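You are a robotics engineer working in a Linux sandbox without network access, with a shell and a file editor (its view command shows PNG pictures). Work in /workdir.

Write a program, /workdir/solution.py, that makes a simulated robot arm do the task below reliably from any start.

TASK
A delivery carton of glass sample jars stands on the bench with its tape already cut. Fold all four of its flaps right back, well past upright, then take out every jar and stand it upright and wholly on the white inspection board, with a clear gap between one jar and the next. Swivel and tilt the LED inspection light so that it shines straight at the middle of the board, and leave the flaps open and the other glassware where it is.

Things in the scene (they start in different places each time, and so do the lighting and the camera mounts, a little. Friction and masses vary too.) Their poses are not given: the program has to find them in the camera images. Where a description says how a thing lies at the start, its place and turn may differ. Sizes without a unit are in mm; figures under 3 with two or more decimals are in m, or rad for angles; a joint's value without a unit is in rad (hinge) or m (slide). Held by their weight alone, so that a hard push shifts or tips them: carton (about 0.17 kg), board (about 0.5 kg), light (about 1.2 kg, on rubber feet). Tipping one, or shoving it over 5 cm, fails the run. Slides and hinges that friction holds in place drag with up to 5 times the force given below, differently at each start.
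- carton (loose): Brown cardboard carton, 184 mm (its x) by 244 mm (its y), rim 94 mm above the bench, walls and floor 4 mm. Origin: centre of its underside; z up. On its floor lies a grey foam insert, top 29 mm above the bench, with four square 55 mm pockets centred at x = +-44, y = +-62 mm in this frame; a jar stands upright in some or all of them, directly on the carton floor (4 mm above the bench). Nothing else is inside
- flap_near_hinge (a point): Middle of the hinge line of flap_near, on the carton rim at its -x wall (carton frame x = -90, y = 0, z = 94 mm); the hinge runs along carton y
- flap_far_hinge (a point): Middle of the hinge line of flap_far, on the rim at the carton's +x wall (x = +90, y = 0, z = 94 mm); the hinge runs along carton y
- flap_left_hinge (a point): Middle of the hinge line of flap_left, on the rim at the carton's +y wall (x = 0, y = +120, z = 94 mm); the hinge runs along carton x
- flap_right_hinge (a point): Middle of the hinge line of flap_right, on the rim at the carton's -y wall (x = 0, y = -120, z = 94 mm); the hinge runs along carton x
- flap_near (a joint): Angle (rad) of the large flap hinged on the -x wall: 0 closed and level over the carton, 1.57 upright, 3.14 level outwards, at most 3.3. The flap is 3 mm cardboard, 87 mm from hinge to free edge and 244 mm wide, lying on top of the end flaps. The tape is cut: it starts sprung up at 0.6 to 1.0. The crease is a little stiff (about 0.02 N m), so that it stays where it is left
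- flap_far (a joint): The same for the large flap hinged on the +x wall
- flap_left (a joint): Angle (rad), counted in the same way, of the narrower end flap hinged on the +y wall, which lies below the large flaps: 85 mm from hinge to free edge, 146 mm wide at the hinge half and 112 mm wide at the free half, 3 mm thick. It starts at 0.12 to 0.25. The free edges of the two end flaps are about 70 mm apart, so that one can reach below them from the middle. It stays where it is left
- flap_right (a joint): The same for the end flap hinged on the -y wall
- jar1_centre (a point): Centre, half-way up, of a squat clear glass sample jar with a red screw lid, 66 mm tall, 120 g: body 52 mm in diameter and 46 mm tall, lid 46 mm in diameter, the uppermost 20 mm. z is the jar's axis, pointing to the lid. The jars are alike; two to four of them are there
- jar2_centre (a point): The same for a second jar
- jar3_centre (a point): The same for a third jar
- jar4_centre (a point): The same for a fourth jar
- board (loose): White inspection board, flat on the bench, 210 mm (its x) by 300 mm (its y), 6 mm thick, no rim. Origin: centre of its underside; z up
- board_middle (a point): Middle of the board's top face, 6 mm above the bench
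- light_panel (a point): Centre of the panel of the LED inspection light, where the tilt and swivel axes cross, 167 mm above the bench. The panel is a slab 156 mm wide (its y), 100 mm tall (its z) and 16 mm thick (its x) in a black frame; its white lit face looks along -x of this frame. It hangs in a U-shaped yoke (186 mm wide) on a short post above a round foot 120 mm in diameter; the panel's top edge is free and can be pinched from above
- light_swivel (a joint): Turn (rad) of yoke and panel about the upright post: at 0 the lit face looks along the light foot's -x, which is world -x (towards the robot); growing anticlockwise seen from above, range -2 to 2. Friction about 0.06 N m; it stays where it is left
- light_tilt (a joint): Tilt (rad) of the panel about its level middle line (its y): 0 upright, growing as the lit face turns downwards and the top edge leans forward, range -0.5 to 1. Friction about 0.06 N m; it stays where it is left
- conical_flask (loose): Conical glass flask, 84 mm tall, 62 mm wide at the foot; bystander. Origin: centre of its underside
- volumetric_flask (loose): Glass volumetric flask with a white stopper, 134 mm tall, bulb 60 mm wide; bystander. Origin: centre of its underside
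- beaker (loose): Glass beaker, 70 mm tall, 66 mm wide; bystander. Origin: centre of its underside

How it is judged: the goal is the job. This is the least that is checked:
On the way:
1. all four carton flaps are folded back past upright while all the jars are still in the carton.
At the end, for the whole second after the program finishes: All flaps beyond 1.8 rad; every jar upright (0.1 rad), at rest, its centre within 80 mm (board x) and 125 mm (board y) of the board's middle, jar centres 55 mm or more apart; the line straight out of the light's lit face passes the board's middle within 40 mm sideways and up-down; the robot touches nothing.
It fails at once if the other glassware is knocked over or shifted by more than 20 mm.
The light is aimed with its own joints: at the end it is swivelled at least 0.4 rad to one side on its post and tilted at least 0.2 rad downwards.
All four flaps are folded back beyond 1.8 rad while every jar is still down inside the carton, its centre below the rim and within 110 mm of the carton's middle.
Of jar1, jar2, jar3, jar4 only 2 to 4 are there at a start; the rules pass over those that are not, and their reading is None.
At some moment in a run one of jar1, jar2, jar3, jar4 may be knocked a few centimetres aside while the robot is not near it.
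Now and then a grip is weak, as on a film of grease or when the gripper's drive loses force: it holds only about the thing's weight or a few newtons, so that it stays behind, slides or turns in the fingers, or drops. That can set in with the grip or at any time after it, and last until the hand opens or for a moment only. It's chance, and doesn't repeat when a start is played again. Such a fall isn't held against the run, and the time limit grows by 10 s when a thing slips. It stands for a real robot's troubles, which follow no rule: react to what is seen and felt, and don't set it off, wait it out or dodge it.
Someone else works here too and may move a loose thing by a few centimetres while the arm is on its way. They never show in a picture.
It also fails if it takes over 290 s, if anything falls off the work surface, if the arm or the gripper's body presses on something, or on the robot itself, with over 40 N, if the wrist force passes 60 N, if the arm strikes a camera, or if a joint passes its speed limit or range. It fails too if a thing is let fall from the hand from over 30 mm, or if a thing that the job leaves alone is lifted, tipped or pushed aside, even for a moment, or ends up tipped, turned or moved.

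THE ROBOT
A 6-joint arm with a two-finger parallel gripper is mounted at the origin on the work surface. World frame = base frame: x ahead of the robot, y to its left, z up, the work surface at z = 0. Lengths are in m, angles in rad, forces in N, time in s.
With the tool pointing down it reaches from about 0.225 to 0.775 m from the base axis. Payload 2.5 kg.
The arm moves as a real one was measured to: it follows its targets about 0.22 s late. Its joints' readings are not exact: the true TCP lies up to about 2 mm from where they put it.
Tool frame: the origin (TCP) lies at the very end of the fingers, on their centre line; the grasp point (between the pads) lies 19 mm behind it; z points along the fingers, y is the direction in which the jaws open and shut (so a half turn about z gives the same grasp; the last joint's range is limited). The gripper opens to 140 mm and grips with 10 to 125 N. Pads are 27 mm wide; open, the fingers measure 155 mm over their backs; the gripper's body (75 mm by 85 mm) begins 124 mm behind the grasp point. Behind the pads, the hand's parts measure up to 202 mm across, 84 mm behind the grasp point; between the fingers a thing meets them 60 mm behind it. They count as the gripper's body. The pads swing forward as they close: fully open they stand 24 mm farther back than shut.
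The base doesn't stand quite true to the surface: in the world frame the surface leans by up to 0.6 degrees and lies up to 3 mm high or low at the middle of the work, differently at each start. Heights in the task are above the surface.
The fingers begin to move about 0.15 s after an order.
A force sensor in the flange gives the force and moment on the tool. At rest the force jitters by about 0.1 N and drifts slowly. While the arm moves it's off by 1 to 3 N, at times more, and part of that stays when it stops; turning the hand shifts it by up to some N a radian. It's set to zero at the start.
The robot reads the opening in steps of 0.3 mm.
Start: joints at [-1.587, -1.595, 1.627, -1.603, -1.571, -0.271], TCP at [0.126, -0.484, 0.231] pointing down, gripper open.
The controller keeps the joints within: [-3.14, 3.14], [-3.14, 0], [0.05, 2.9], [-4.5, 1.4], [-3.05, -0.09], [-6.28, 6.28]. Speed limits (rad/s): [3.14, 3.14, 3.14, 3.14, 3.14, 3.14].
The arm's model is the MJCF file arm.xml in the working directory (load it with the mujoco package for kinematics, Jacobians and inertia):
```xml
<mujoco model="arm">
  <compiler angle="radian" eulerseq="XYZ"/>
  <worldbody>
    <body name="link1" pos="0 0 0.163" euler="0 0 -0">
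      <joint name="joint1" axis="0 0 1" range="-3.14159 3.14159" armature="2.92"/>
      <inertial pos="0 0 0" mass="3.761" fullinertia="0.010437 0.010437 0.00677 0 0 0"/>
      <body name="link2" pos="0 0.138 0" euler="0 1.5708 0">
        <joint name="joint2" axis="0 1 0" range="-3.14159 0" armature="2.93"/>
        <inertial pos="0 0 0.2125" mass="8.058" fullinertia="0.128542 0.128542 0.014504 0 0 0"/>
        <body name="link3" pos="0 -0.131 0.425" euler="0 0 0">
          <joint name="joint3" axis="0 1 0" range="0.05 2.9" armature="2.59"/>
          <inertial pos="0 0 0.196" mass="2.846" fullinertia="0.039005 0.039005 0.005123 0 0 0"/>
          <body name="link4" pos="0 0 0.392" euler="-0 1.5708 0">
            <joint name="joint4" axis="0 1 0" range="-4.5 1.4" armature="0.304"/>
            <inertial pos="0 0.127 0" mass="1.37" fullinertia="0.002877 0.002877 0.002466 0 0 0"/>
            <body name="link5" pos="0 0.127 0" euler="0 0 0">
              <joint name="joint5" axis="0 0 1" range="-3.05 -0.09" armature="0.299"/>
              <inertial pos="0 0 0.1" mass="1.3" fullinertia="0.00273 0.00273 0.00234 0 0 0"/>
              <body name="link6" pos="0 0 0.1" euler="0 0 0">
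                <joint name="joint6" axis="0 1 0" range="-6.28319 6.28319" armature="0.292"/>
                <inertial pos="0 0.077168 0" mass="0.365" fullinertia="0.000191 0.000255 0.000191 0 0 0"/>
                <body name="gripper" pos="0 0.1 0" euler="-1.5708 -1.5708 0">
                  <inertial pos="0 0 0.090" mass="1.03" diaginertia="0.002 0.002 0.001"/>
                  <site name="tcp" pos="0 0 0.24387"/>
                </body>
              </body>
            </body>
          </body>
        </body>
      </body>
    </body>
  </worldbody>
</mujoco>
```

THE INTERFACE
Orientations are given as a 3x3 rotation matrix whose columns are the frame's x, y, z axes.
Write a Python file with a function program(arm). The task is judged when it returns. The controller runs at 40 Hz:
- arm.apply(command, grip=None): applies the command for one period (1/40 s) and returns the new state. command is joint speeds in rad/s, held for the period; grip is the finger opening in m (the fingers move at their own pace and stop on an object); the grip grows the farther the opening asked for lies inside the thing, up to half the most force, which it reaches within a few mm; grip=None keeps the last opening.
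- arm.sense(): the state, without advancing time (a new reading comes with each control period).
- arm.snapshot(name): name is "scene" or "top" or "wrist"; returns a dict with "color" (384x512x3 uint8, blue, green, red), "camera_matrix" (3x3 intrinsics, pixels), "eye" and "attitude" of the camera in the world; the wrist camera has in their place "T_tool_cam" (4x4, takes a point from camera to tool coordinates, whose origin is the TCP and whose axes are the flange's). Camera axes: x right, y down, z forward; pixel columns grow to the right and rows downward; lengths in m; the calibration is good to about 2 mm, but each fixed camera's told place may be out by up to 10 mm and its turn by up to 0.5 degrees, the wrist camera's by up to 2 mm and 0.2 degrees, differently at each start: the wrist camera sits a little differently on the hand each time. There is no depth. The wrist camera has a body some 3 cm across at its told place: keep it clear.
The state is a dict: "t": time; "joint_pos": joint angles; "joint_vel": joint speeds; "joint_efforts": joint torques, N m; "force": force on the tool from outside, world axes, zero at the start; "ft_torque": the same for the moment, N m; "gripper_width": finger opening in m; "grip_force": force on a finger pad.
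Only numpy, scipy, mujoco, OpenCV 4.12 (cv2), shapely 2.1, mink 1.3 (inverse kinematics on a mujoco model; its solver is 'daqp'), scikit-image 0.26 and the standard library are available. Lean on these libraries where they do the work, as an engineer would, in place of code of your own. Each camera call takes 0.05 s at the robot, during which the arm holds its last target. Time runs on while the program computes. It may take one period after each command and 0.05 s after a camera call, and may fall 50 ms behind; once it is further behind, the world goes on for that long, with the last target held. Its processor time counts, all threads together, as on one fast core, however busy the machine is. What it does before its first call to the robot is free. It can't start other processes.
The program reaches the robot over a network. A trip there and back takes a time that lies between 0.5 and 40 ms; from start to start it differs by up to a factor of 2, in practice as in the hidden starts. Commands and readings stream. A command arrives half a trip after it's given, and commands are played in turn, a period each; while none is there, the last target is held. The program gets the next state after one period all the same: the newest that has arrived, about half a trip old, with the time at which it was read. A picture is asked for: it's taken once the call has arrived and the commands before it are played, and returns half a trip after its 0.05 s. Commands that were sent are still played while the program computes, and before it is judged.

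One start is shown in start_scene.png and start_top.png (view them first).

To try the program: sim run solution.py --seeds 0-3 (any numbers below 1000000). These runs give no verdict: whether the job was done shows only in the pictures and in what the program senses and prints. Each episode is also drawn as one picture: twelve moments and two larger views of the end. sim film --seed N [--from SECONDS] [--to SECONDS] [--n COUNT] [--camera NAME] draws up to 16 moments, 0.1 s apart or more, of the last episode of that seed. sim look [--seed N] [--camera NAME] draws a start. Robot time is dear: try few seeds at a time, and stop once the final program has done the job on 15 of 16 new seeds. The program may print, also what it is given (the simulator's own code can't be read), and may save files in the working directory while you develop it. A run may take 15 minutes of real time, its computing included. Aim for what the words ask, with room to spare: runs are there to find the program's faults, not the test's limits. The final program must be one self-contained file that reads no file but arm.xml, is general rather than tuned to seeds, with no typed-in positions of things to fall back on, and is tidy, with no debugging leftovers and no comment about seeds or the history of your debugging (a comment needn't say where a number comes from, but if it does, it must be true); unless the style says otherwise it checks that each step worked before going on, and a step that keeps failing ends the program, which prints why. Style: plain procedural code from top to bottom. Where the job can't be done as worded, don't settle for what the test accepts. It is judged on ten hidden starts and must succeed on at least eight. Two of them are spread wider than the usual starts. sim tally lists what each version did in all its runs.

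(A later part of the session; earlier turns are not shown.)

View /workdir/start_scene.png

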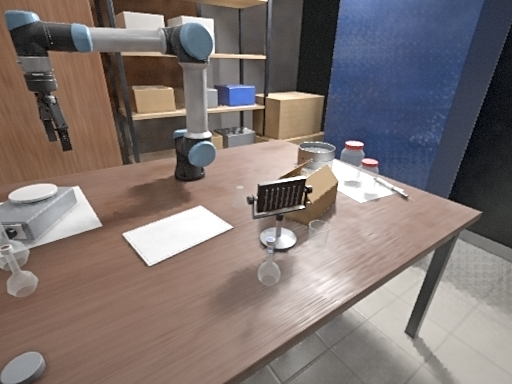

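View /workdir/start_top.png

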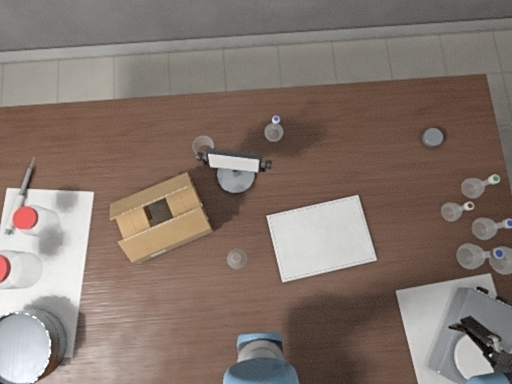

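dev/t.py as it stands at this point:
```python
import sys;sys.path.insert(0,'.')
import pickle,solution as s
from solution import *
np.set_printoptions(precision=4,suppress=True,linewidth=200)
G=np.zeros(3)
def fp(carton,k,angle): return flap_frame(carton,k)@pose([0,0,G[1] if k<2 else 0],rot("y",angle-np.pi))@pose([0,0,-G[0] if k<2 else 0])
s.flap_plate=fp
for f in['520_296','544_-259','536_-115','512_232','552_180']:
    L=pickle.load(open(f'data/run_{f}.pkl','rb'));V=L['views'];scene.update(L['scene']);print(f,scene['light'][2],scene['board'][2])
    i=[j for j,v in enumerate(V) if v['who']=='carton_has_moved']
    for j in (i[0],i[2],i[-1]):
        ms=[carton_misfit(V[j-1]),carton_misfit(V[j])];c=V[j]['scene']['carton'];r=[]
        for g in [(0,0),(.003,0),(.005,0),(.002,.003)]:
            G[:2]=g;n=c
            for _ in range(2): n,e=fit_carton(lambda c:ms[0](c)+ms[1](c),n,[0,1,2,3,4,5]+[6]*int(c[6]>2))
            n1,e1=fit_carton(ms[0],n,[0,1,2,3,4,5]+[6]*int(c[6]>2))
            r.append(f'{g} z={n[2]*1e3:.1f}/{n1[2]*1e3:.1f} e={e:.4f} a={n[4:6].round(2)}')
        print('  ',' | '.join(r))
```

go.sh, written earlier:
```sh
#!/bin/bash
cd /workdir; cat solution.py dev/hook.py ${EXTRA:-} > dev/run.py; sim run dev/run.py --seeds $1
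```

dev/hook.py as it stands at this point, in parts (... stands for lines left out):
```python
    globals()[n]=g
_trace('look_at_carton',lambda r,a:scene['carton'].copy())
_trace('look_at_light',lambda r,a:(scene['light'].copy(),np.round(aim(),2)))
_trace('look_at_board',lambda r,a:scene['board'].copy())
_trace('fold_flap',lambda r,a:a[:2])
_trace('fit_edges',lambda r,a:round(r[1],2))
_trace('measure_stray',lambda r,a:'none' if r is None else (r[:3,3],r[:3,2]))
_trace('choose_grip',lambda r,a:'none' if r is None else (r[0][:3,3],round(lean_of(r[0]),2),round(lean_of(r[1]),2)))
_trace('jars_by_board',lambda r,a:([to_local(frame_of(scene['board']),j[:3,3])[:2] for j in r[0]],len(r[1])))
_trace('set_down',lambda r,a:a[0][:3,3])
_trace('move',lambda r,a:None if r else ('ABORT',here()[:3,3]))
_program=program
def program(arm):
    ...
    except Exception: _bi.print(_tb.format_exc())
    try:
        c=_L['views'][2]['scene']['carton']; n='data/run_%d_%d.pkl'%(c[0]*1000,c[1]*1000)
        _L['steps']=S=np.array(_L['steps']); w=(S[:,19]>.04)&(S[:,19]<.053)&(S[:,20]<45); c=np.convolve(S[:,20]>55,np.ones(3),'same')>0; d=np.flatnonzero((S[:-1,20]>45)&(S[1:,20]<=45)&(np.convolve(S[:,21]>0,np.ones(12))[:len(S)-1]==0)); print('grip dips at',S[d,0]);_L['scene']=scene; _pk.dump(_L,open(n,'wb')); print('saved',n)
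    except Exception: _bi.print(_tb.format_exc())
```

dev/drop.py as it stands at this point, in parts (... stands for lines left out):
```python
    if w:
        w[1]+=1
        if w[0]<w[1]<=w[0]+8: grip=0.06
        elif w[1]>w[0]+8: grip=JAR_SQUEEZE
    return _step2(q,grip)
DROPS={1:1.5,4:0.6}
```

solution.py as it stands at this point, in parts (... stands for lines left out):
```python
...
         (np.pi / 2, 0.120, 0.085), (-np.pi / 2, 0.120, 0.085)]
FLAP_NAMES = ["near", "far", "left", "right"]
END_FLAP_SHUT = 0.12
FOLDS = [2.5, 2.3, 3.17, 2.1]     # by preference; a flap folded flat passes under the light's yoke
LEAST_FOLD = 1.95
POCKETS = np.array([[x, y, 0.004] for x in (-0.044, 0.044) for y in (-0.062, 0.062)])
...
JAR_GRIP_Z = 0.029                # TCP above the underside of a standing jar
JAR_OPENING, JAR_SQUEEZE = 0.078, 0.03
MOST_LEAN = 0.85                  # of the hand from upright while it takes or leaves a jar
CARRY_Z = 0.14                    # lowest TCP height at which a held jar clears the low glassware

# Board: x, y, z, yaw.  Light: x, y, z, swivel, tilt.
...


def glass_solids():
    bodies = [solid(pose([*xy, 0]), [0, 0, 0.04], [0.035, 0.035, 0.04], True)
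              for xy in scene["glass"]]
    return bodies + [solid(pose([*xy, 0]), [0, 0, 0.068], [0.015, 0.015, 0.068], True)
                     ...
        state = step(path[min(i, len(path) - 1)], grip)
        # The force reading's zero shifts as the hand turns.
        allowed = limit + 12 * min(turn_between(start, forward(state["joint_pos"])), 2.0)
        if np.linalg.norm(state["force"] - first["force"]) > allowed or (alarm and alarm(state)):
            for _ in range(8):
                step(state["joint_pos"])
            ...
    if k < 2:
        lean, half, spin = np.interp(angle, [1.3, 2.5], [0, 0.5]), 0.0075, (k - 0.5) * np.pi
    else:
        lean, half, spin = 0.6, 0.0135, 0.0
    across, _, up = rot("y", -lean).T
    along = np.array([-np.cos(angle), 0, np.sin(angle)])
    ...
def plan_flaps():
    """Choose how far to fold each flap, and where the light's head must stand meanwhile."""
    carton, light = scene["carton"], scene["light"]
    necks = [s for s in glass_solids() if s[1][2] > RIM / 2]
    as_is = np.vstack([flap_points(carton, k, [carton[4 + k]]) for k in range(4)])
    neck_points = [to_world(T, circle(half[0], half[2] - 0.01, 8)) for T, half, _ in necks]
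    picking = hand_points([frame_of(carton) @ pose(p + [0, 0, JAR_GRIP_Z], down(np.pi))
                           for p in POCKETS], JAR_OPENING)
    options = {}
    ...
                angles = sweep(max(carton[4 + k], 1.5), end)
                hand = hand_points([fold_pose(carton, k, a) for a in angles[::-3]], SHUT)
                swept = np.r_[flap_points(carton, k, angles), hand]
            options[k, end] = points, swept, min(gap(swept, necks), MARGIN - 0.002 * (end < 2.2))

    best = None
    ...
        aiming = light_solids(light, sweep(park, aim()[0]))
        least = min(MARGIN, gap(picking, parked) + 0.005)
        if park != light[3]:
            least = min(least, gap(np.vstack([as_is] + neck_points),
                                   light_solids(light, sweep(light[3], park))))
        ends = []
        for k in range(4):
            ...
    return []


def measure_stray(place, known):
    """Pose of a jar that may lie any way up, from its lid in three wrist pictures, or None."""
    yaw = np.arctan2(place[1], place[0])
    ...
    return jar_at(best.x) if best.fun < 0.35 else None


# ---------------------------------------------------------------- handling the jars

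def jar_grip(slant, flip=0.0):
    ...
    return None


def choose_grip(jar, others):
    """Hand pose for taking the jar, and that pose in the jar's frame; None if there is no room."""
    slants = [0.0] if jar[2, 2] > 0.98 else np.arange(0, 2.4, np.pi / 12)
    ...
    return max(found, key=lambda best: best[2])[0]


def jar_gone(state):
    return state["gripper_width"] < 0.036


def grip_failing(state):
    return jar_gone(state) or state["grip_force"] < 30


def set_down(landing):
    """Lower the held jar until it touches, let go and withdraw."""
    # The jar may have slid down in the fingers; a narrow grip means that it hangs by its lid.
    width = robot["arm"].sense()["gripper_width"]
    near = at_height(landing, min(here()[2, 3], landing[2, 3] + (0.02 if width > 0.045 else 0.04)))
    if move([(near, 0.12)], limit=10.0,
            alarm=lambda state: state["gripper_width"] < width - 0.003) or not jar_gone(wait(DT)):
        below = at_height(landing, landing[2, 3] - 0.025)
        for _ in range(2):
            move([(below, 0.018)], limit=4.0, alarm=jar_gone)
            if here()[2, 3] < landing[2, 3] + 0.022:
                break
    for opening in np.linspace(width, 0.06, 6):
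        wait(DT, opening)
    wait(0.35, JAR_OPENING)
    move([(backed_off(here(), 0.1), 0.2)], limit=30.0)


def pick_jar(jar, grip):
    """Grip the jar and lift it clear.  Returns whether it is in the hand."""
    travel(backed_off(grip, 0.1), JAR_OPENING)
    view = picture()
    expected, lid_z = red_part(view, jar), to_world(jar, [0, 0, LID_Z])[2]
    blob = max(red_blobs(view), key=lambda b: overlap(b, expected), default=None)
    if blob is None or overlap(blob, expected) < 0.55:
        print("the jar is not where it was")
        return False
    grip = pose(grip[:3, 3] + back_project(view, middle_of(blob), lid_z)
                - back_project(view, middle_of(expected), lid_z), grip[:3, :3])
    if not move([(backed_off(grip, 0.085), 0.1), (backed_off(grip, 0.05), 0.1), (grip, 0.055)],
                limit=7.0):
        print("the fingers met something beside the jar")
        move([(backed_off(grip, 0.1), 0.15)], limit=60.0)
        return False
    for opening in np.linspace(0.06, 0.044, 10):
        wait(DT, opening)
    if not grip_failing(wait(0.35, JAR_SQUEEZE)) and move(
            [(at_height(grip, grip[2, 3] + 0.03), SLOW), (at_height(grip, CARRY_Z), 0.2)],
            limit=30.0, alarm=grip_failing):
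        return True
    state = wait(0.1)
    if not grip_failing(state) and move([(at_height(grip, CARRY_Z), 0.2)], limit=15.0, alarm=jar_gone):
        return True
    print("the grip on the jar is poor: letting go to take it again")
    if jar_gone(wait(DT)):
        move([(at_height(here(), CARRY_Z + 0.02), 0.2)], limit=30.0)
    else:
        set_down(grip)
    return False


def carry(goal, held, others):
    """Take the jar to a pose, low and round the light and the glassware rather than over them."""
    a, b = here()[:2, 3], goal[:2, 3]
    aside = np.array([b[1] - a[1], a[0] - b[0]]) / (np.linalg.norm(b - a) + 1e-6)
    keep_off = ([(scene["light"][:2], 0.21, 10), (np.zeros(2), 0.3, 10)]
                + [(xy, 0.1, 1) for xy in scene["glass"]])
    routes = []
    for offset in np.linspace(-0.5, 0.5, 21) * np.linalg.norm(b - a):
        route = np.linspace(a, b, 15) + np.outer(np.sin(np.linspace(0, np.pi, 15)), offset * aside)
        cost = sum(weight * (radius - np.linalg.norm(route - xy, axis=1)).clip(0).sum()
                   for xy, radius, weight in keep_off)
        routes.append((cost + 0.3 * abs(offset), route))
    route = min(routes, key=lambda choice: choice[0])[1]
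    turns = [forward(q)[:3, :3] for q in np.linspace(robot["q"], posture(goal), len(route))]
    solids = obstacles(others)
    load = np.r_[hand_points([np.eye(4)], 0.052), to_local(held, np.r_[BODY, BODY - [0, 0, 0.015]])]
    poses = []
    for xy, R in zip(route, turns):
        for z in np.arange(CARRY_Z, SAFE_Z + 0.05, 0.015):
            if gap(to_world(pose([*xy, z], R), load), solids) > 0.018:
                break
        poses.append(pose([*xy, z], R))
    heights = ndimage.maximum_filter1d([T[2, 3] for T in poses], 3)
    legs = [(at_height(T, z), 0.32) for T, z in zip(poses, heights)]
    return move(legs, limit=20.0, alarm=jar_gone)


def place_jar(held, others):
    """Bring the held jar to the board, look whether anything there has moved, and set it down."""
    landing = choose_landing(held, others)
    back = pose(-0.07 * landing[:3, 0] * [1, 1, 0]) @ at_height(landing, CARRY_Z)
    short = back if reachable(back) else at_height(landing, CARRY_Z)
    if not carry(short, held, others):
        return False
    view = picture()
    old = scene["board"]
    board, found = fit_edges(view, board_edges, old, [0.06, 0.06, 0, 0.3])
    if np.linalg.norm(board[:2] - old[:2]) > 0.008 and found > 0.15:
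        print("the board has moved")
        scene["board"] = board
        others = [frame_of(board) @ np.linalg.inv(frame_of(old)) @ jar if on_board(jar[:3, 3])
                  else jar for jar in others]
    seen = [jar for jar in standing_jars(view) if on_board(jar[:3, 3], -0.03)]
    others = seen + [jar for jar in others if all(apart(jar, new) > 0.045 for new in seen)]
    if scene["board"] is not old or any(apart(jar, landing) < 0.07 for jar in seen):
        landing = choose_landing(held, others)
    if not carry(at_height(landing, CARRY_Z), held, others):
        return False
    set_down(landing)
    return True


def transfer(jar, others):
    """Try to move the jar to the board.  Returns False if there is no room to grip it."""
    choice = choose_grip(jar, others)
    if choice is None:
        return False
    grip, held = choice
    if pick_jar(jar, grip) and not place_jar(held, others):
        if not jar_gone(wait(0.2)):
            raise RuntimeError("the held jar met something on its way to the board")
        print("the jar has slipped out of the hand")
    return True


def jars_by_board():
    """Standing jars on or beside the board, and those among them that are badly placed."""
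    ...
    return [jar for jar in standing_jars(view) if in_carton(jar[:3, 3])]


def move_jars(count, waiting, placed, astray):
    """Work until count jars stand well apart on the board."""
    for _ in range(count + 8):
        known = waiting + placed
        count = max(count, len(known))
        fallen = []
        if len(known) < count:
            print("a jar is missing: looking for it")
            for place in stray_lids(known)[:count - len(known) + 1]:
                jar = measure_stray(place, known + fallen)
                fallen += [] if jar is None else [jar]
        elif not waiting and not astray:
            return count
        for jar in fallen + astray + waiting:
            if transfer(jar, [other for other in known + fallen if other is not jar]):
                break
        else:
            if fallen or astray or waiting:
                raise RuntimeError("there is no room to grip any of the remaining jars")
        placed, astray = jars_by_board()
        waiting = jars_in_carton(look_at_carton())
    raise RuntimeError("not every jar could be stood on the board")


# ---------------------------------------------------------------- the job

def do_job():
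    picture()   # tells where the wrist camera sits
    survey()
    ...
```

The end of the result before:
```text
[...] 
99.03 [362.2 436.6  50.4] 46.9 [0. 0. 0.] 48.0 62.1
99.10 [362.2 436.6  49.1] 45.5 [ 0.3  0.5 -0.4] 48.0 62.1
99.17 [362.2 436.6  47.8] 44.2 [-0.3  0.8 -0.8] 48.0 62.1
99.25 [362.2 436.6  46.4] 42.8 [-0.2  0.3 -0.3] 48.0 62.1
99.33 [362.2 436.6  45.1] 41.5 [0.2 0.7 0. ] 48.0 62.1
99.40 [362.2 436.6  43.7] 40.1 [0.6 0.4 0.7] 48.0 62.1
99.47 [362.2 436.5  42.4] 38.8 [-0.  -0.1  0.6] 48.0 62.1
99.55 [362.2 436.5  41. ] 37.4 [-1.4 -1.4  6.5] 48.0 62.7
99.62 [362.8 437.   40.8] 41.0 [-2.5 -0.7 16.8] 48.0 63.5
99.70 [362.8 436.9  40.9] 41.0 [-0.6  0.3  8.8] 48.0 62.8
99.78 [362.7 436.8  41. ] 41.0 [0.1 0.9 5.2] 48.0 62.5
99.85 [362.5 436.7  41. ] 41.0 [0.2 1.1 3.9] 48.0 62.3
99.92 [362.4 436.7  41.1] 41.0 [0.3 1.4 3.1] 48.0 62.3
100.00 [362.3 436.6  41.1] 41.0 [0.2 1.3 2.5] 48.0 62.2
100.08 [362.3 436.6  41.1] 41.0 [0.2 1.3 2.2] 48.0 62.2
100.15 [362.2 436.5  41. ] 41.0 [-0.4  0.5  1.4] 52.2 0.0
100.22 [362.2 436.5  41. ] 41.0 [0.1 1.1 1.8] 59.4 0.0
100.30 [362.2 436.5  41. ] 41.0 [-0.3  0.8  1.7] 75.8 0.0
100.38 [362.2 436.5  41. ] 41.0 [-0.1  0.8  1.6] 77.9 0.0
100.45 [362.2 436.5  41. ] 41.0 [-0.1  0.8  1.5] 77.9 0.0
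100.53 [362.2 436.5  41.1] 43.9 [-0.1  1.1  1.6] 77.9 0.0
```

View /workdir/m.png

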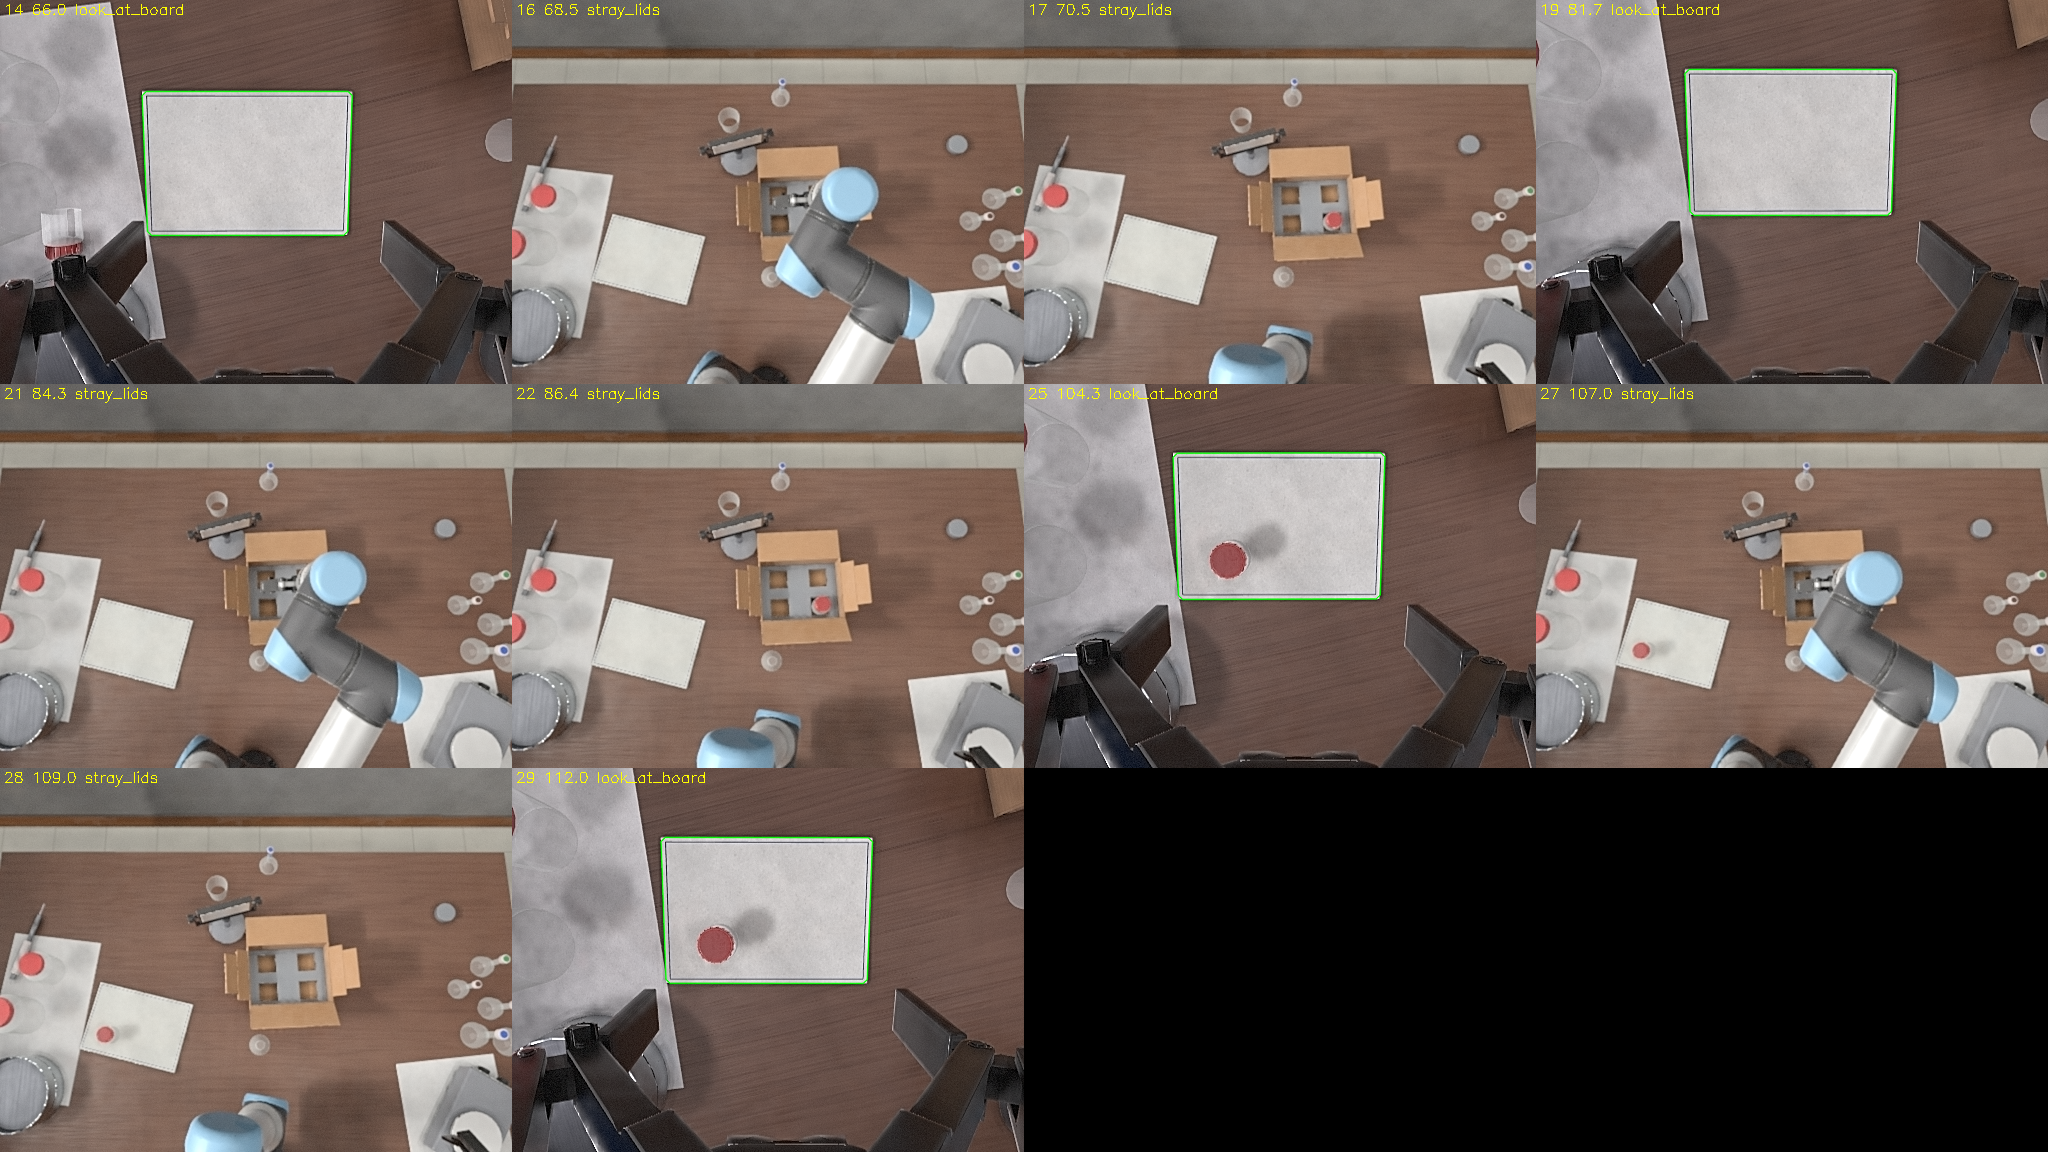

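```bash
cd /workdir; cat > dev/t.py <<'EOF'
import sys;sys.path.insert(0,'.')
import pickle
from solution import *
L=pickle.load(open('data/stray57.pkl','rb'));V=L['views'];out=[]
for i in(21,22,23,24,36,37,38,39):
    v=V[i];b=max(red_blobs(v),key=lambda b:b.area);x,y=map(int,middle_of(b));im=v['image'][y-60:y+40,x-50:x+50]
    h,s,val=hue_saturation_value(im)
    z=lambda a:cv2.resize(a,None,fx=2.5,fy=2.5,interpolation=cv2.INTER_NEAREST)
    c=lambda a:cv2.applyColorMap(np.clip(a*255,0,255).astype(np.uint8),cv2.COLORMAP_TURBO)
    out.append(np.vstack([z(im),z(c(s/.8)),z(c((h+20)/50)),z(c(val))]))
cv2.imwrite('m.png',np.hstack(out))
EOF
python dev/t.py
```

View /workdir/m.png

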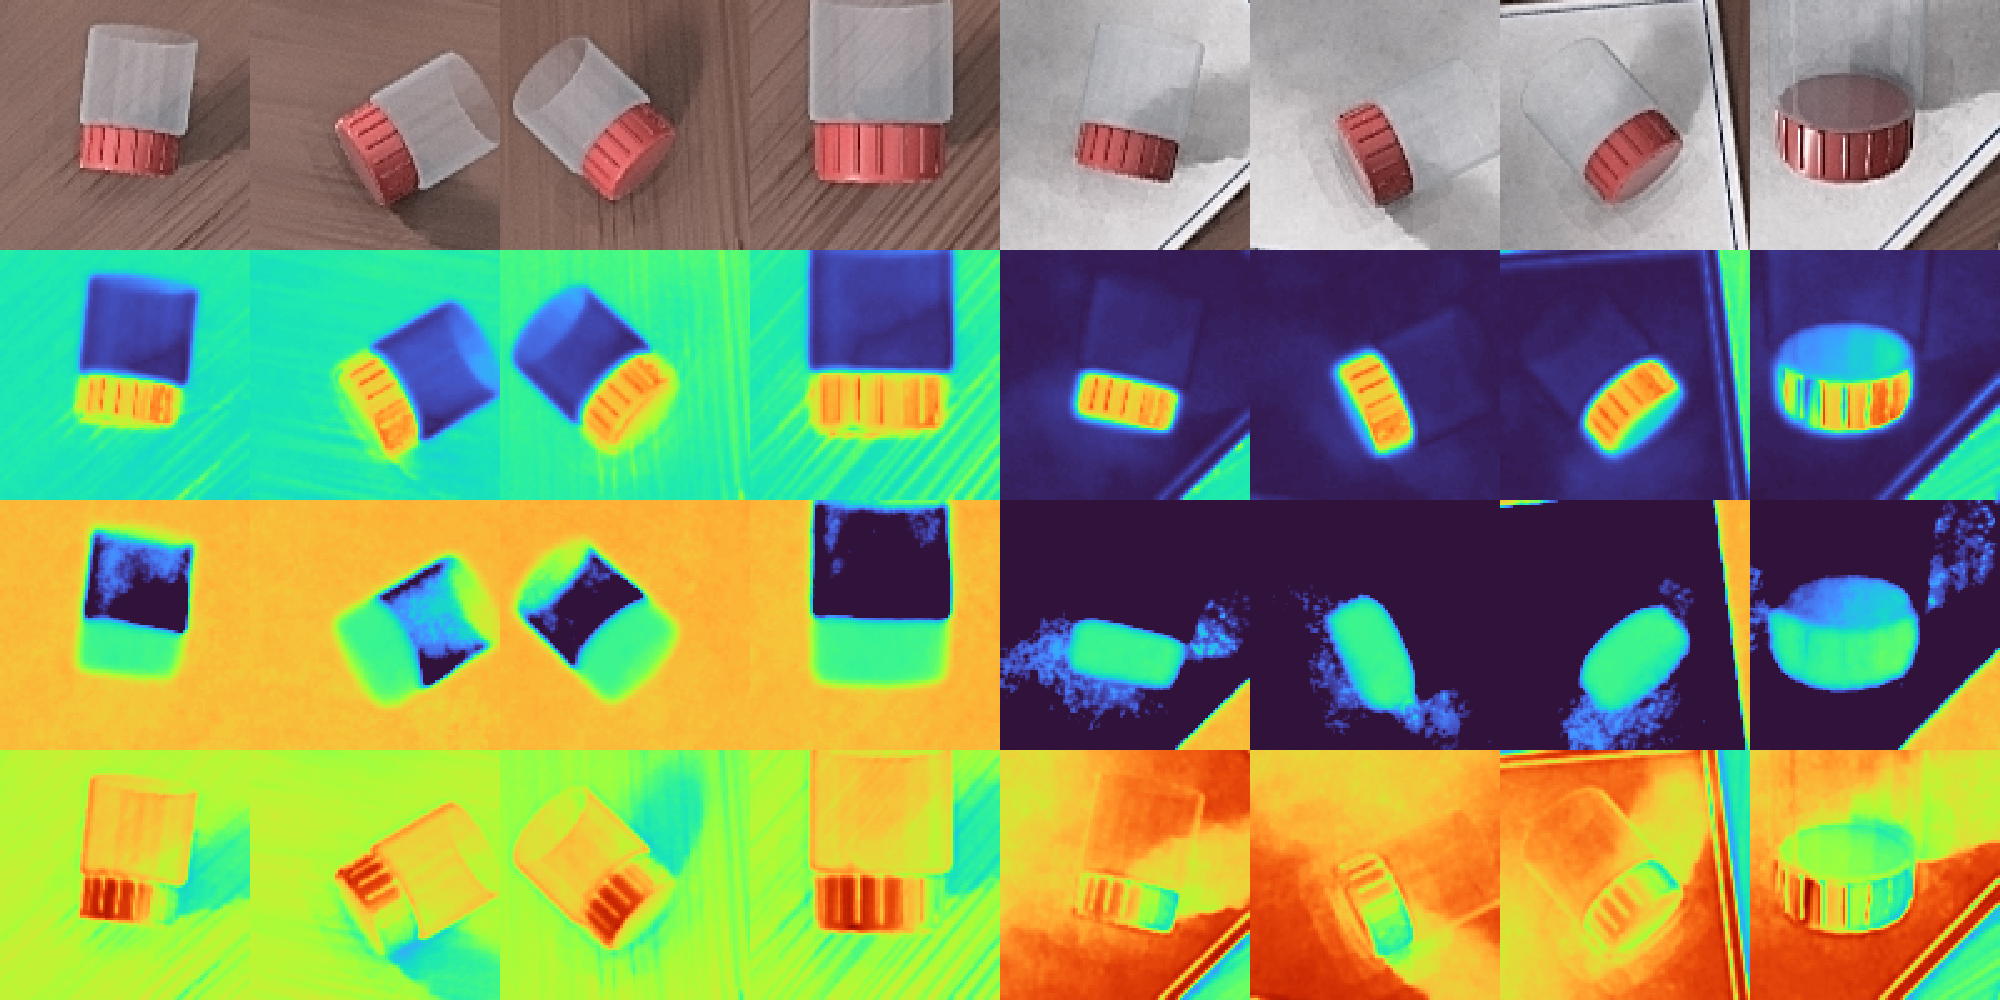

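```bash
cd /workdir; python - <<'EOF'
s=open('solution.py').read()
def rep(a,b):
    global s
    assert s.count(a)==1,(s.count(a),a)
    s=s.replace(a,b)
def between(a,b,new):
    global s
    i=s.index(a);j=s.index(b,i);s=s[:i]+new+s[j:]
rep("FOLDS = [2.5, 2.3, 3.17, 2.1]","FOLDS = [2.5, 2.3, 3.21, 2.1]")
rep('''        lean, half, spin = 0.6, 0.0135, 0.0''','''        lean, half, spin = np.interp(angle, [0.6, 1.45, 2.5], [0.6, 0.05, 0.5]), 0.0135, 0.0''')
rep('''    bodies = [solid(pose([*xy, 0]), [0, 0, 0.04], [0.035, 0.035, 0.04], True)''','''    bodies = [solid(pose([*xy, 0]), [0, 0, 0.042], [0.035, 0.035, 0.042], True)''')
rep('''    necks = [s for s in glass_solids() if s[1][2] > RIM / 2]
    as_is = np.vstack([flap_points(carton, k, [carton[4 + k]]) for k in range(4)])
    neck_points = [to_world(T, circle(half[0], half[2] - 0.01, 8)) for T, half, _ in necks]
''','''    in_the_way = np.vstack([flap_points(carton, k, [carton[4 + k]]) for k in range(4)]
                           + [circle(0.012, 0.125, 8) + [*xy, 0] for xy in scene["necks"]])
''')
rep("min(gap(swept, necks), MARGIN - 0.002 * (end < 2.2))","min(gap(swept, glass_solids()),\n                                                 MARGIN - 0.003 * (end < 2.2))")
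rep('''            least = min(least, gap(np.vstack([as_is] + neck_points),
                                   light_solids(light, sweep(light[3], park))))''','''            least = min(least, gap(in_the_way, light_solids(light, sweep(light[3], park))))''')
rep('''        if np.linalg.norm(state["force"] - first["force"]) > allowed or (alarm and alarm(state)):''','''        robot["pushed"] = np.linalg.norm(state["force"] - first["force"]) > allowed
        if robot["pushed"] or (alarm and alarm(state)):''')
between('def measure_stray','# ---------------------------------------------------------------- handling','''def blueness(view, region):
    mask = np.zeros(view["image"].shape[:2], np.uint8)
    for part in shapely.get_parts(region):
        cv2.fillPoly(mask, [shapely.get_coordinates(part).round().astype(np.int32)], 1)
    blue, _, red = view["image"][mask > 0].T + 10.0
    return np.median(np.log(blue / red)) if mask.any() else 0.0


def views_of_stray(place, known):
    """Pictures of a stray lid, each with its blob: from above, then from both ends of the jar."""
    yaw = bearing = np.arctan2(place[1], place[0])
    shots = []
    for leans in ((0.1, 0.3, 0.5), (0.65, 0.5, 0.35, 0.1), (-0.5, -0.35, -0.2, 0.0, 0.2)):
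        view = look(place, 0.42, yaw, leans)
        others = [red_part(view, jar) for jar in known]
        near = [b for b in red_blobs(view) if all(overlap(b, other) < 0.4 for other in others)
                and np.linalg.norm(back_project(view, middle_of(b), place[2]) - place) < 0.07]
        if near:
            shots.append((view, max(near, key=lambda blob: blob.area)))
        if not shots:
            break
        if len(shots) == 1:
            view, blob = shots[0]
            place = back_project(view, middle_of(blob), place[2])
            corners = [back_project(view, pixel, place[2])
                       for pixel in shapely.get_coordinates(blob.minimum_rotated_rectangle)[:3]]
            short = min(np.diff(corners, axis=0), key=np.linalg.norm)
            yaw = bearing + wrap(2 * (np.arctan2(short[1], short[0]) - bearing)) / 2
    return shots


def measure_stray(place, known):
    """Pose of a jar that may lie any way up, or None."""
    shots = views_of_stray(place, known)
    if len(shots) < 2:
        return None

    def jar_at(p):
        """From the middle of the lid, in cm, and the heading and slope of the axis."""
        return pose(p[:3] / 100, rot("ZY", p[3], p[4])) @ pose([0, 0, -LID_Z])

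    def misfit(p):
        jar = jar_at(p)
        sunk = floor_under(p[:3] / 100) - 0.008 - to_world(jar, BODY)[:, 2].min()
        return (np.mean([1 - overlap(blob, red_part(view, jar)) for view, blob in shots])
                + 10 * max(sunk, 0))

    def glassiness(p):
        jar = jar_at(p)
        return np.mean([blueness(view, silhouette(view, to_world(jar, BODY))
                                 - silhouette(view, to_world(jar, LID))) for view, _ in shots])

    def refine(start):
        return optimize.minimize(misfit, start, method="Powell",
                                 options={"xtol": 0.02, "ftol": 0.01}).x

    lid = optimize.least_squares(lambda p: np.ravel(
        [project(view, p) - middle_of(blob) for view, blob in shots]), place).x
    starts = sorted((np.r_[100 * lid, heading, slope] for heading in np.arange(0, 6.2, np.pi / 6)
                     for slope in (0.1, 0.8, np.pi / 2, 2.4, 3.0)), key=misfit)
    best = min((refine(start) for start in starts[:3]), key=misfit)
    # The lid looks much the same from both ends; the glass lies on the side that is bluer.
    other = refine(best + [0, 0, 0, 0, np.pi])
    if misfit(other) < misfit(best) + np.clip(3 * (glassiness(other) - glassiness(best)), -0.1, 0.1):
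        best = other
    if misfit(best) > 0.4:
        return None
    lying = 100 * (floor_under(best[:3] / 100, FOAM_TOP) + JAR_RADIUS)
    if abs(np.cos(best[4])) < 0.2 and abs(best[2] - lying) < 1.0:
        best[2], best[4] = lying, np.copysign(np.pi / 2, np.sin(best[4]))
    return jar_at(best)


''')
between('def choose_grip','def jar_gone','''def grips_on(jar, slants, turns):
    """Choices of grip on a jar; each one's tag is the hand's pose in the jar's frame."""
    return [(jar @ pose([0, 0, 0], rot("z", turn)) @ jar_grip(slant, flip),
             0.002 * slant + 0.008 * (slant > MOST_LEAN), jar_grip(slant, flip))
            for turn in turns for slant in slants for flip in ([0.0, np.pi] if slant else [0.0])]


def choose_grip(jar, others):
    """Hand pose for taking the jar, and that pose in the jar's frame; None if there is no room."""
    slants = [0.0] if jar[2, 2] > 0.98 else np.arange(0, 2.4, np.pi / 12)
    best = roomiest(grips_on(jar, slants, np.arange(0, 6.2, np.pi / 12)), others)
    return best and best[:2]


def landings_at(spot, held, others):
    """Choices of hand pose that put the held jar down on the spot.

    If the hand would have to lean too far to stand the jar up, it lays the jar down instead, in
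    such a way that the next grip can stand it up.
    """
    turned = [spot @ pose([0, 0, 0], rot("z", turn)) for turn in np.arange(0, 6.2, np.pi / 8)]
    if lean_of(held) < MOST_LEAN:
        return [(jar @ held, 0.0, None) for jar in turned]
    lying = [T @ pose([-JAR_HEIGHT / 2, 0, JAR_RADIUS], rot("y", np.pi / 2)) for T in turned]
    return [(jar @ held, 0.0, None) for jar in lying
            if (roomiest(grips_on(jar, [np.pi / 4], [0.0]), others) or (0, 0, 0))[2] > MARGIN]


def choose_landing(held, others):
    """Hand pose that puts the held jar on a free part of the board."""
    board = frame_of(scene["board"])
    spots = []
    for xy in np.r_[SPOTS, grid((-0.05, 0.05), (-0.095, 0.095), (0, 0), 0.025)[:, :2]]:
        spot = pose(to_world(board, [*xy, BOARD_TOP]))
        spacing = min([apart(spot, jar @ pose([0, 0, JAR_GRIP_Z])) for jar in others], default=1.0)
        # Far places are filled first, so that no jar is carried over another.
        merit = (10 * min(spacing, 0.078) - np.linalg.norm(SPOTS - xy, axis=1).min()
                 + 0.02 * apart(spot, frame_of(scene["carton"])))
        spots.append((merit, spot))
    found = []
    for _, spot in sorted(spots, key=lambda choice: -choice[0])[:10]:
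        best = roomiest(landings_at(spot, held, others), others)
        if best and best[2] > MARGIN:
            return best[0]
        found += [best] if best else []
    if not found:
        raise RuntimeError("there is no free place on the board within reach")
    return max(found, key=lambda best: best[2])[0]


''')
between('def jar_gone','def place_jar','''def jar_gone(state):
    return state["gripper_width"] < 0.036


def by_the_lid(state):
    return state["gripper_width"] < 0.0445


def weak(state):
    return state["grip_force"] < 30


def grip_failing(state):
    return by_the_lid(state) or weak(state)


def grip_worsens():
    """An alarm for any sign of slipping that is not there already."""
    now = robot["arm"].sense()
    signs = [sign for sign in (by_the_lid, weak) if not sign(now)] + [jar_gone]
    return lambda state: any(sign(state) for sign in signs)


def set_down(landing, beyond):
    """Lower the held jar until it touches, at most so far beyond the landing, and let go."""
    height = landing[2, 3]

    def no_touch_to_feel(state):
        return jar_gone(state) or (weak(state) and forward(state["joint_pos"])[2, 3] < height + 0.006)

    # The jar may have slid down in the fingers, and further if it hangs by its lid.
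    for _ in range(3):
        state = wait(DT)
        near = height + (0.044 if by_the_lid(state) else 0.024)
        if (jar_gone(state) or here()[2, 3] <= near or robot["pushed"]
                or move([(at_height(landing, near), 0.1)], limit=10.0, alarm=grip_worsens())):
            break
    move([(at_height(landing, height - beyond), 0.016)], limit=4.0, alarm=no_touch_to_feel)
    if not jar_gone(wait(DT)):
        for opening in np.linspace(0.048, 0.06, 6):
            wait(DT, opening)
        wait(0.35, JAR_OPENING)
    move([(backed_off(here(), 0.1), 0.2)], limit=40.0)


def close_on_jar():
    """Close the fingers, again if the grip does not feel firm.  Returns whether it does."""
    for _ in range(3):
        for opening in np.linspace(0.06, 0.044, 10):
            wait(DT, opening)
        if not grip_failing(wait(0.35, JAR_SQUEEZE)):
            return True
        print("the grip on the jar is poor: gripping again")
        wait(0.5, JAR_OPENING)
    return False


def pick_jar(jar, grip):
    """Grip the jar and lift it clear.  Returns whether it is in the hand."""
    travel(backed_off(grip, 0.1), JAR_OPENING)
    view = picture()
    expected, lid_z = red_part(view, jar), to_world(jar, [0, 0, LID_Z])[2]
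    blob = max(red_blobs(view), key=lambda b: overlap(b, expected), default=None)
    if blob is None or overlap(blob, expected) < 0.5:
        print("the jar is not where it was")
        return False
    grip = pose(grip[:3, 3] + back_project(view, middle_of(blob), lid_z)
                - back_project(view, middle_of(expected), lid_z), grip[:3, :3])
    way_in = [(backed_off(grip, 0.085), 0.1), (backed_off(grip, 0.05), 0.1), (grip, 0.055)]
    if not (move(way_in, limit=7.0) and close_on_jar()):
        print("the fingers did not get round the jar")
        move([(backed_off(grip, 0.1), 0.15)], limit=60.0)
        return False
    lifted = at_height(grip, CARRY_Z)
    if move([(at_height(grip, grip[2, 3] + 0.03), SLOW), (lifted, 0.2)], limit=30.0, alarm=grip_failing):
        return True
    if not grip_failing(wait(DT)) and move([(lifted, 0.2)], alarm=grip_failing):
        return True
    print("the jar is slipping: putting it back")
    set_down(grip, 0.0)
    return False


def carrying_legs(goal, held, others, lowest):
    """A low way for the held jar that goes round the light and the glassware, not over them."""
    a, b = here()[:2, 3], goal[:2, 3]
    aside = np.array([b[1] - a[1], a[0] - b[0]]) / (np.linalg.norm(b - a) + 1e-6)
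    keep_off = ([(scene["light"][:2], 0.21, 10), (np.zeros(2), 0.3, 10)]
                + [(xy, 0.1, 1) for xy in scene["glass"]])
    routes = []
    for offset in np.linspace(-0.5, 0.5, 21) * np.linalg.norm(b - a):
        route = np.linspace(a, b, 15) + np.outer(np.sin(np.linspace(0, np.pi, 15)), offset * aside)
        cost = sum(weight * (radius - np.linalg.norm(route - xy, axis=1)).clip(0).sum()
                   for xy, radius, weight in keep_off)
        routes.append((cost + 0.3 * abs(offset), route))
    route = min(routes, key=lambda choice: choice[0])[1]
    turns = [forward(q)[:3, :3] for q in np.linspace(robot["q"], posture(goal), len(route))]
    solids = obstacles(others)
    sag = 0.03 if by_the_lid(robot["arm"].sense()) else 0.012
    load = np.r_[hand_points([np.eye(4)], 0.052), to_local(held, np.r_[BODY, BODY - [0, 0, sag]])]
    poses = []
    for xy, R in zip(route, turns):
        for z in np.arange(lowest, SAFE_Z + 0.05, 0.015):
            if gap(to_world(pose([*xy, z], R), load), solids) > 0.018:
                break
        poses.append(pose([*xy, z], R))
    heights = ndimage.maximum_filter1d([T[2, 3] for T in poses], 3)
    return [(at_height(T, z), CARRY_SPEED) for T, z in zip(poses, heights)]


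def carry(goal, held, others):
    """Take the jar to above the goal, halting if it slips.  Returns whether it is still held."""
    lowest = CARRY_Z
    for _ in range(5):
        if move(carrying_legs(goal, held, others, lowest), limit=18.0, alarm=grip_worsens()):
            return True
        if jar_gone(wait(0.2)):
            return False
        if robot["pushed"]:
            lowest = SAFE_Z + 0.02
    raise RuntimeError("the held jar cannot be brought to the board")


''')
rep("    set_down(landing)\n    return True","    set_down(landing, 0.022 if lean_of(landing) < 0.1 else 0.008)\n    return True")
rep('''        if not jar_gone(wait(0.2)):
            raise RuntimeError("the held jar met something on its way to the board")
''','')
rep('''CARRY_Z = 0.14 ''','''CARRY_SPEED = 0.21
CARRY_Z = 0.14 ''')
between('def move_jars','# ---------------------------------------------------------------- the job','''def move_jars(count, waiting, placed, astray):
    """Work until count jars stand well apart on the board.  Returns how many there are."""
    searches = 0
    for _ in range(count + 8):
        known = waiting + placed
        count = max(count, len(known))
        fallen = []
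        if len(known) < count:
            print("a jar is missing: looking for it")
            for place in stray_lids(known)[:count - len(known) + 1]:
                jar = measure_stray(place, known + fallen)
                fallen += [] if jar is None else [jar]
                if len(known + fallen) == count:
                    break
        elif not waiting and not astray:
            return count
        if not any(transfer(jar, [other for other in known + fallen if other is not jar])
                   for jar in fallen + astray + waiting):
            searches += 1
            if searches == 3:
                raise RuntimeError("a jar cannot be found, or lies where it cannot be gripped")
        placed, astray = jars_by_board()
        waiting = jars_in_carton(look_at_carton())
    raise RuntimeError("not every jar could be stood on the board")


''')
open('solution.py','w').write(s)
h=open('dev/hook.py').read()
i=h.index("w=(S[:,19]>.04)");j=h.index("print('grip dips at'")
h=h[:i]+"G=S[:,21].copy(); G=G[np.maximum.accumulate(np.where(G>=0,np.arange(len(G)),0))]; d=np.flatnonzero((S[:-1,20]>40)&(S[1:,20]<=40)&(G[1:]<.031)&(G[1:]!=0)&((G[1:]>.029)|(G[1:]<.0125))); "+h[j:]
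h=h.replace("_trace('fit_edges',lambda r,a:round(r[1],2))","_trace('fit_edges',lambda r,a:round(r[1],2) if r[1]<.65 else None)").replace("_trace('look_at_board',lambda r,a:scene['board'].copy())","_trace('look_at_board',lambda r,a:scene['board'].copy() if len(_L['views'])<4 else None)")
h=h.replace("('ABORT',here()[:3,3])","('STOP',here()[:3,3],robot['pushed'])")
open('dev/hook.py','w').write(h)
d=open('dev/drop.py').read()
d=d.replace("elif w[1]>w[0]+8: grip=JAR_SQUEEZE","elif w[1]>w[0]+8: grip=JAR_SQUEEZE").replace("DROPS={1:1.5,4:0.6}","DROPS={1:1.6,4:0.35}")
open('dev/drop.py','w').write(d)
EOF
cat > dev/t.py <<'EOF'
import sys;sys.path.insert(0,'.')
import pickle,time,solution as s
from solution import *
np.set_printoptions(precision=3,suppress=True,linewidth=200)
L=pickle.load(open('data/stray57.pkl','rb'));V=L['views'];scene.update(L['scene'])
for ids in[(21,22,23),(36,37,38),(36,38,39)]:
    s.views_of_stray=lambda p,k:[(V[i],max(red_blobs(V[i]),key=lambda b:b.area)) for i in ids]
    t=time.time();j=measure_stray(np.array([.4,-.3,.04]),[]);print(j[:3,3],j[:3,2],time.time()-t)
EOF
python dev/t.py; EXTRA=dev/drop.py dev/go.sh 57,2
```

```text
[ 0.299 -0.275  0.025] [-0.672  0.74   0.   ] 0.6323373317718506
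[ 0.546 -0.376  0.031] [-0.704  0.71   0.   ] 0.7360565662384033
[ 0.544 -0.374  0.062] [-0.632  0.606 -0.484] 0.7328262329101562
seed 57: ran (218.03 s, 11.65 s of it while the program computed)
  peaks (forces smoothed over 0.04 s; joint_speed as a share of its limit): {'wrist_N': 15.62, 'joint_speed': 0.63}; upsets: ['jar1 knocked at 51.9 s']
  printed:
       3.2 look_at_board [ 0.548 -0.277 -0.001  0.187]
       4.9 look_at_light (array([ 0.67 , -0.037,  0.004,  0.106, -0.229]), array([1.1 , 0.55]))
       6.8 look_at_carton [ 0.552  0.18   0.01  -0.412  0.859  0.597  0.12   0.12 ]
       7.2 turning the light's head out of the flaps' way
       9.0 look_at_light (array([ 0.67 , -0.037,  0.004,  0.106, -0.225]), array([1.1 , 0.55]))
      11.2 fit_edges 0.48
      21.3 look_at_light (array([ 0.672, -0.039,  0.004,  1.314, -0.233]), array([1.09, 0.55]))
      23.9 look_at_carton [ 0.552  0.18   0.01  -0.411  0.852  0.614  0.12   0.12 ]
      31.3 fold_flap (0, 2.5)
      34.5 look_at_carton [ 0.552  0.18   0.008 -0.411  2.409  0.602  0.12   0.12 ]
      42.1 fold_flap (1, 2.5)
      45.2 look_at_carton [ 0.551  0.181  0.008 -0.411  2.36   2.483  0.12   0.12 ]
      53.8 fold_flap (2, 2.5)
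      57.0 look_at_carton [ 0.552  0.18   0.005 -0.412  2.439  2.462  2.426  0.12 ]
      65.6 fold_flap (3, 2.5)
      69.0 look_at_carton [ 0.553  0.18   0.005 -0.411  2.437  2.431  2.472  2.435]
      69.0 flaps folded back to [2.44 2.43 2.47 2.43]
      69.1 choose_grip (array([0.484, 0.139, 0.038]), np.float64(0.0), np.float64(0.0))
      77.2 move ('STOP', array([ 0.457, -0.063,  0.178]), np.False_)
      77.4 the jar has slipped out of the hand
      80.0 jars_by_board ([], 0)
      82.3 look_at_carton [ 0.553  0.18   0.005 -0.411  2.435  2.44   2.481  2.423]
      82.3 a jar is missing: looking for it
      90.3 measure_stray (array([ 0.461, -0.081, -0.002]), array([0.088, 0.01 , 0.996]))
      90.3 choose_grip (array([ 0.464, -0.081,  0.027]), np.float64(0.09), np.float64(0.0))
      99.4 fit_edges 0.61
     104.0 move ('STOP', array([ 0.519, -0.352,  0.036]), np.True_)
     105.7 set_down [ 0.519 -0.352  0.034]
     108.5 jars_by_board ([array([-0.038, -0.071])], 0)
     110.8 look_at_carton [ 0.552  0.18   0.005 -0.412  2.438  2.443  2.464  2.426]
     110.8 choose_grip (array([0.537, 0.255, 0.038]), np.float64(0.0), np.float64(0.0))
     117.5 move ('STOP', array([0.531, 0.239, 0.151]), np.False_)
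     117.7 the jar has slipped out of the hand
     120.9 jars_by_board ([array([-0.038, -0.071])], 0)
     123.3 look_at_carton [ 0.553  0.18   0.005 -0.413  2.438  2.441  2.488  2.43 ]
     123.3 a jar is missing: looking for it
     130.8 measure_stray (array([0.53 , 0.232, 0.031]), array([0.238, 0.848, 0.474]))
     130.9 choose_grip none
     130.9 choose_grip (array([0.567, 0.105, 0.038]), np.float64(0.0), np.float64(0.0))
     146.4 move ('STOP', array([ 0.601, -0.336,  0.04 ]), np.True_)
     148.1 set_down [ 0.601 -0.336  0.034]
     150.8 jars_by_board ([array([-0.038, -0.071]), array([ 0.044, -0.067])], 0)
     152.9 look_at_carton [ 0.553  0.18   0.005 -0.412  2.437  2.441  2.489  2.427]
     152.9 a jar is missing: looking for it
     160.5 measure_stray (array([0.531, 0.231, 0.03 ]), array([0.225, 0.855, 0.467]))
     160.5 choose_grip none
     160.5 choose_grip (array([0.62 , 0.22 , 0.038]), np.float64(0.0), np.float64(0.0))
     171.1 fit_edges 0.55
     175.6 move ('STOP', array([ 0.493, -0.218,  0.039]), np.True_)
     177.3 set_down [ 0.493 -0.218  0.033]
     180.0 jars_by_board ([array([-0.042,  0.071]), array([-0.038, -0.071]), array([ 0.044, -0.067])], 0)
     182.3 look_at_carton [ 0.552  0.18   0.005 -0.414  2.441  2.448  2.474  2.425]
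     182.3 a jar is missing: looking for it
     189.9 measure_stray (array([0.529, 0.229, 0.033]), array([0.245, 0.874, 0.419]))
     190.0 choose_grip none
     193.5 jars_by_board ([array([-0.042,  0.07 ]), array([-0.038, -0.071]), array([ 0.044, -0.067])], 0)
     195.9 look_at_carton [ 0.553  0.18   0.005 -0.414  2.436  2.439  2.488  2.43 ]
     195.9 a jar is missing: looking for it
     203.3 measure_stray (array([0.528, 0.229, 0.033]), array([0.27, 0.88, 0.39]))
     203.4 choose_grip none
     206.6 jars_by_board ([array([-0.042,  0.07 ]), array([-0.038, -0.071]), array([ 0.044, -0.067])], 0)
     208.8 look_at_carton [ 0.553  0.18   0.005 -0.413  2.437  2.441  2.489  2.429]
     208.8 a jar is missing: looking for it
     216.6 measure_stray (array([0.53 , 0.23 , 0.031]), array([0.239, 0.868, 0.435]))
     216.7 choose_grip none
     216.7 stopped: a jar cannot be found, or lies where it cannot be gripped
     216.7 grip dips at []
     216.7 saved data/run_552_180.pkl
seed 2: ran (164.17 s, 10.28 s of it while the program computed)
  peaks (forces smoothed over 0.04 s; joint_speed as a share of its limit): {'wrist_N': 15.3, 'joint_speed': 0.63}; upsets: ['jar4 knocked at 59.5 s', 'board was moved 19 mm at 84.4 s']
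  printed:
       3.1 look_at_board [ 0.406 -0.28  -0.005 -0.35 ]
       4.9 look_at_light (array([ 0.626,  0.034, -0.   ,  0.021, -0.204]), array([0.96, 0.41]))
       6.9 look_at_carton [ 0.458  0.335  0.006 -0.278  0.907  0.792  0.12   0.12 ]
      14.0 fold_flap (0, 2.5)
      17.3 look_at_carton [ 0.458  0.335  0.006 -0.279  2.46   0.791  0.12   0.12 ]
      24.9 fold_flap (1, 2.5)
      28.2 look_at_carton [ 0.457  0.336  0.004 -0.279  2.443  2.516  0.12   0.12 ]
      37.1 fold_flap (2, 2.5)
      40.7 look_at_carton [ 0.458  0.335  0.003 -0.278  2.473  2.485  2.462  0.12 ]
      49.3 fold_flap (3, 2.5)
      53.0 look_at_carton [ 0.458  0.335  0.002 -0.28   2.484  2.51   2.531  2.471]
      53.0 flaps folded back to [2.48 2.51 2.53 2.47]
      53.1 choose_grip (array([0.432, 0.408, 0.035]), np.float64(0.0), np.float64(0.0))
      61.1 move ('STOP', array([0.351, 0.166, 0.215]), np.False_)
      61.3 the jar has slipped out of the hand
      64.3 jars_by_board ([], 0)
      67.0 look_at_carton [ 0.457  0.336  0.002 -0.262  2.487  2.513  2.518  2.399]
      67.0 a jar is missing: looking for it
      75.5 measure_stray (array([0.333, 0.094, 0.026]), array([-0.327, -0.945,  0.   ]))
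      75.6 choose_grip (array([0.324, 0.072, 0.021]), np.float64(0.82), np.float64(0.79))
      86.1 fit_edges 0.44
      86.1 the board has moved
      90.6 move ('STOP', array([ 0.43 , -0.368,  0.028]), np.True_)
      92.3 set_down [ 0.43  -0.368  0.024]
      95.3 jars_by_board ([array([ 0.041, -0.069])], 0)
      97.9 look_at_carton [ 0.457  0.336  0.002 -0.263  2.516  2.523  2.515  2.397]
      98.0 choose_grip (array([0.516, 0.389, 0.035]), np.float64(0.0), np.float64(0.0))
     102.3 the grip on the jar is poor: gripping again
     106.0 move ('STOP', array([0.499, 0.363, 0.141]), np.False_)
     106.2 the jar has slipped out of the hand
     109.7 jars_by_board ([array([ 0.041, -0.069])], 0)
     112.2 look_at_carton [ 0.456  0.337  0.002 -0.264  2.482  2.517  2.515  2.4  ]
     112.2 a jar is missing: looking for it
     120.2 measure_stray (array([0.487, 0.358, 0.032]), array([-0.067, -0.009,  0.998]))
     120.2 choose_grip (array([0.485, 0.358, 0.061]), np.float64(0.07), np.float64(0.0))
     136.1 move ('STOP', array([ 0.359, -0.338,  0.035]), np.True_)
     137.9 set_down [ 0.359 -0.338  0.029]
     140.4 jars_by_board ([array([-0.042, -0.068]), array([ 0.041, -0.069])], 0)
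     142.9 look_at_carton [ 0.457  0.337  0.002 -0.263  2.484  2.518  2.511  2.401]
     144.8 look_at_light (array([ 0.626,  0.034, -0.   ,  0.021, -0.211]), array([1.01, 0.41]))
     146.8 fit_edges 0.63
     156.6 look_at_light (array([ 0.628,  0.033, -0.   ,  1.006,  0.41 ]), array([1.  , 0.41]))
     160.4 look_at_carton [ 0.457  0.337  0.002 -0.263  2.5    2.52   2.517  2.404]
     162.8 jars_by_board ([array([-0.042, -0.068]), array([ 0.041, -0.069])], 0)
     162.8 done: 2 jars on the board, light within 2 mm of its middle
     162.8 grip dips at [102.233]
     162.9 saved data/run_464_324.pkl
seed 2 drawn, picture: /workdir/pics/film_15_2.png
seed 57 drawn, picture: /workdir/pics/film_15_57.png
2 run
```

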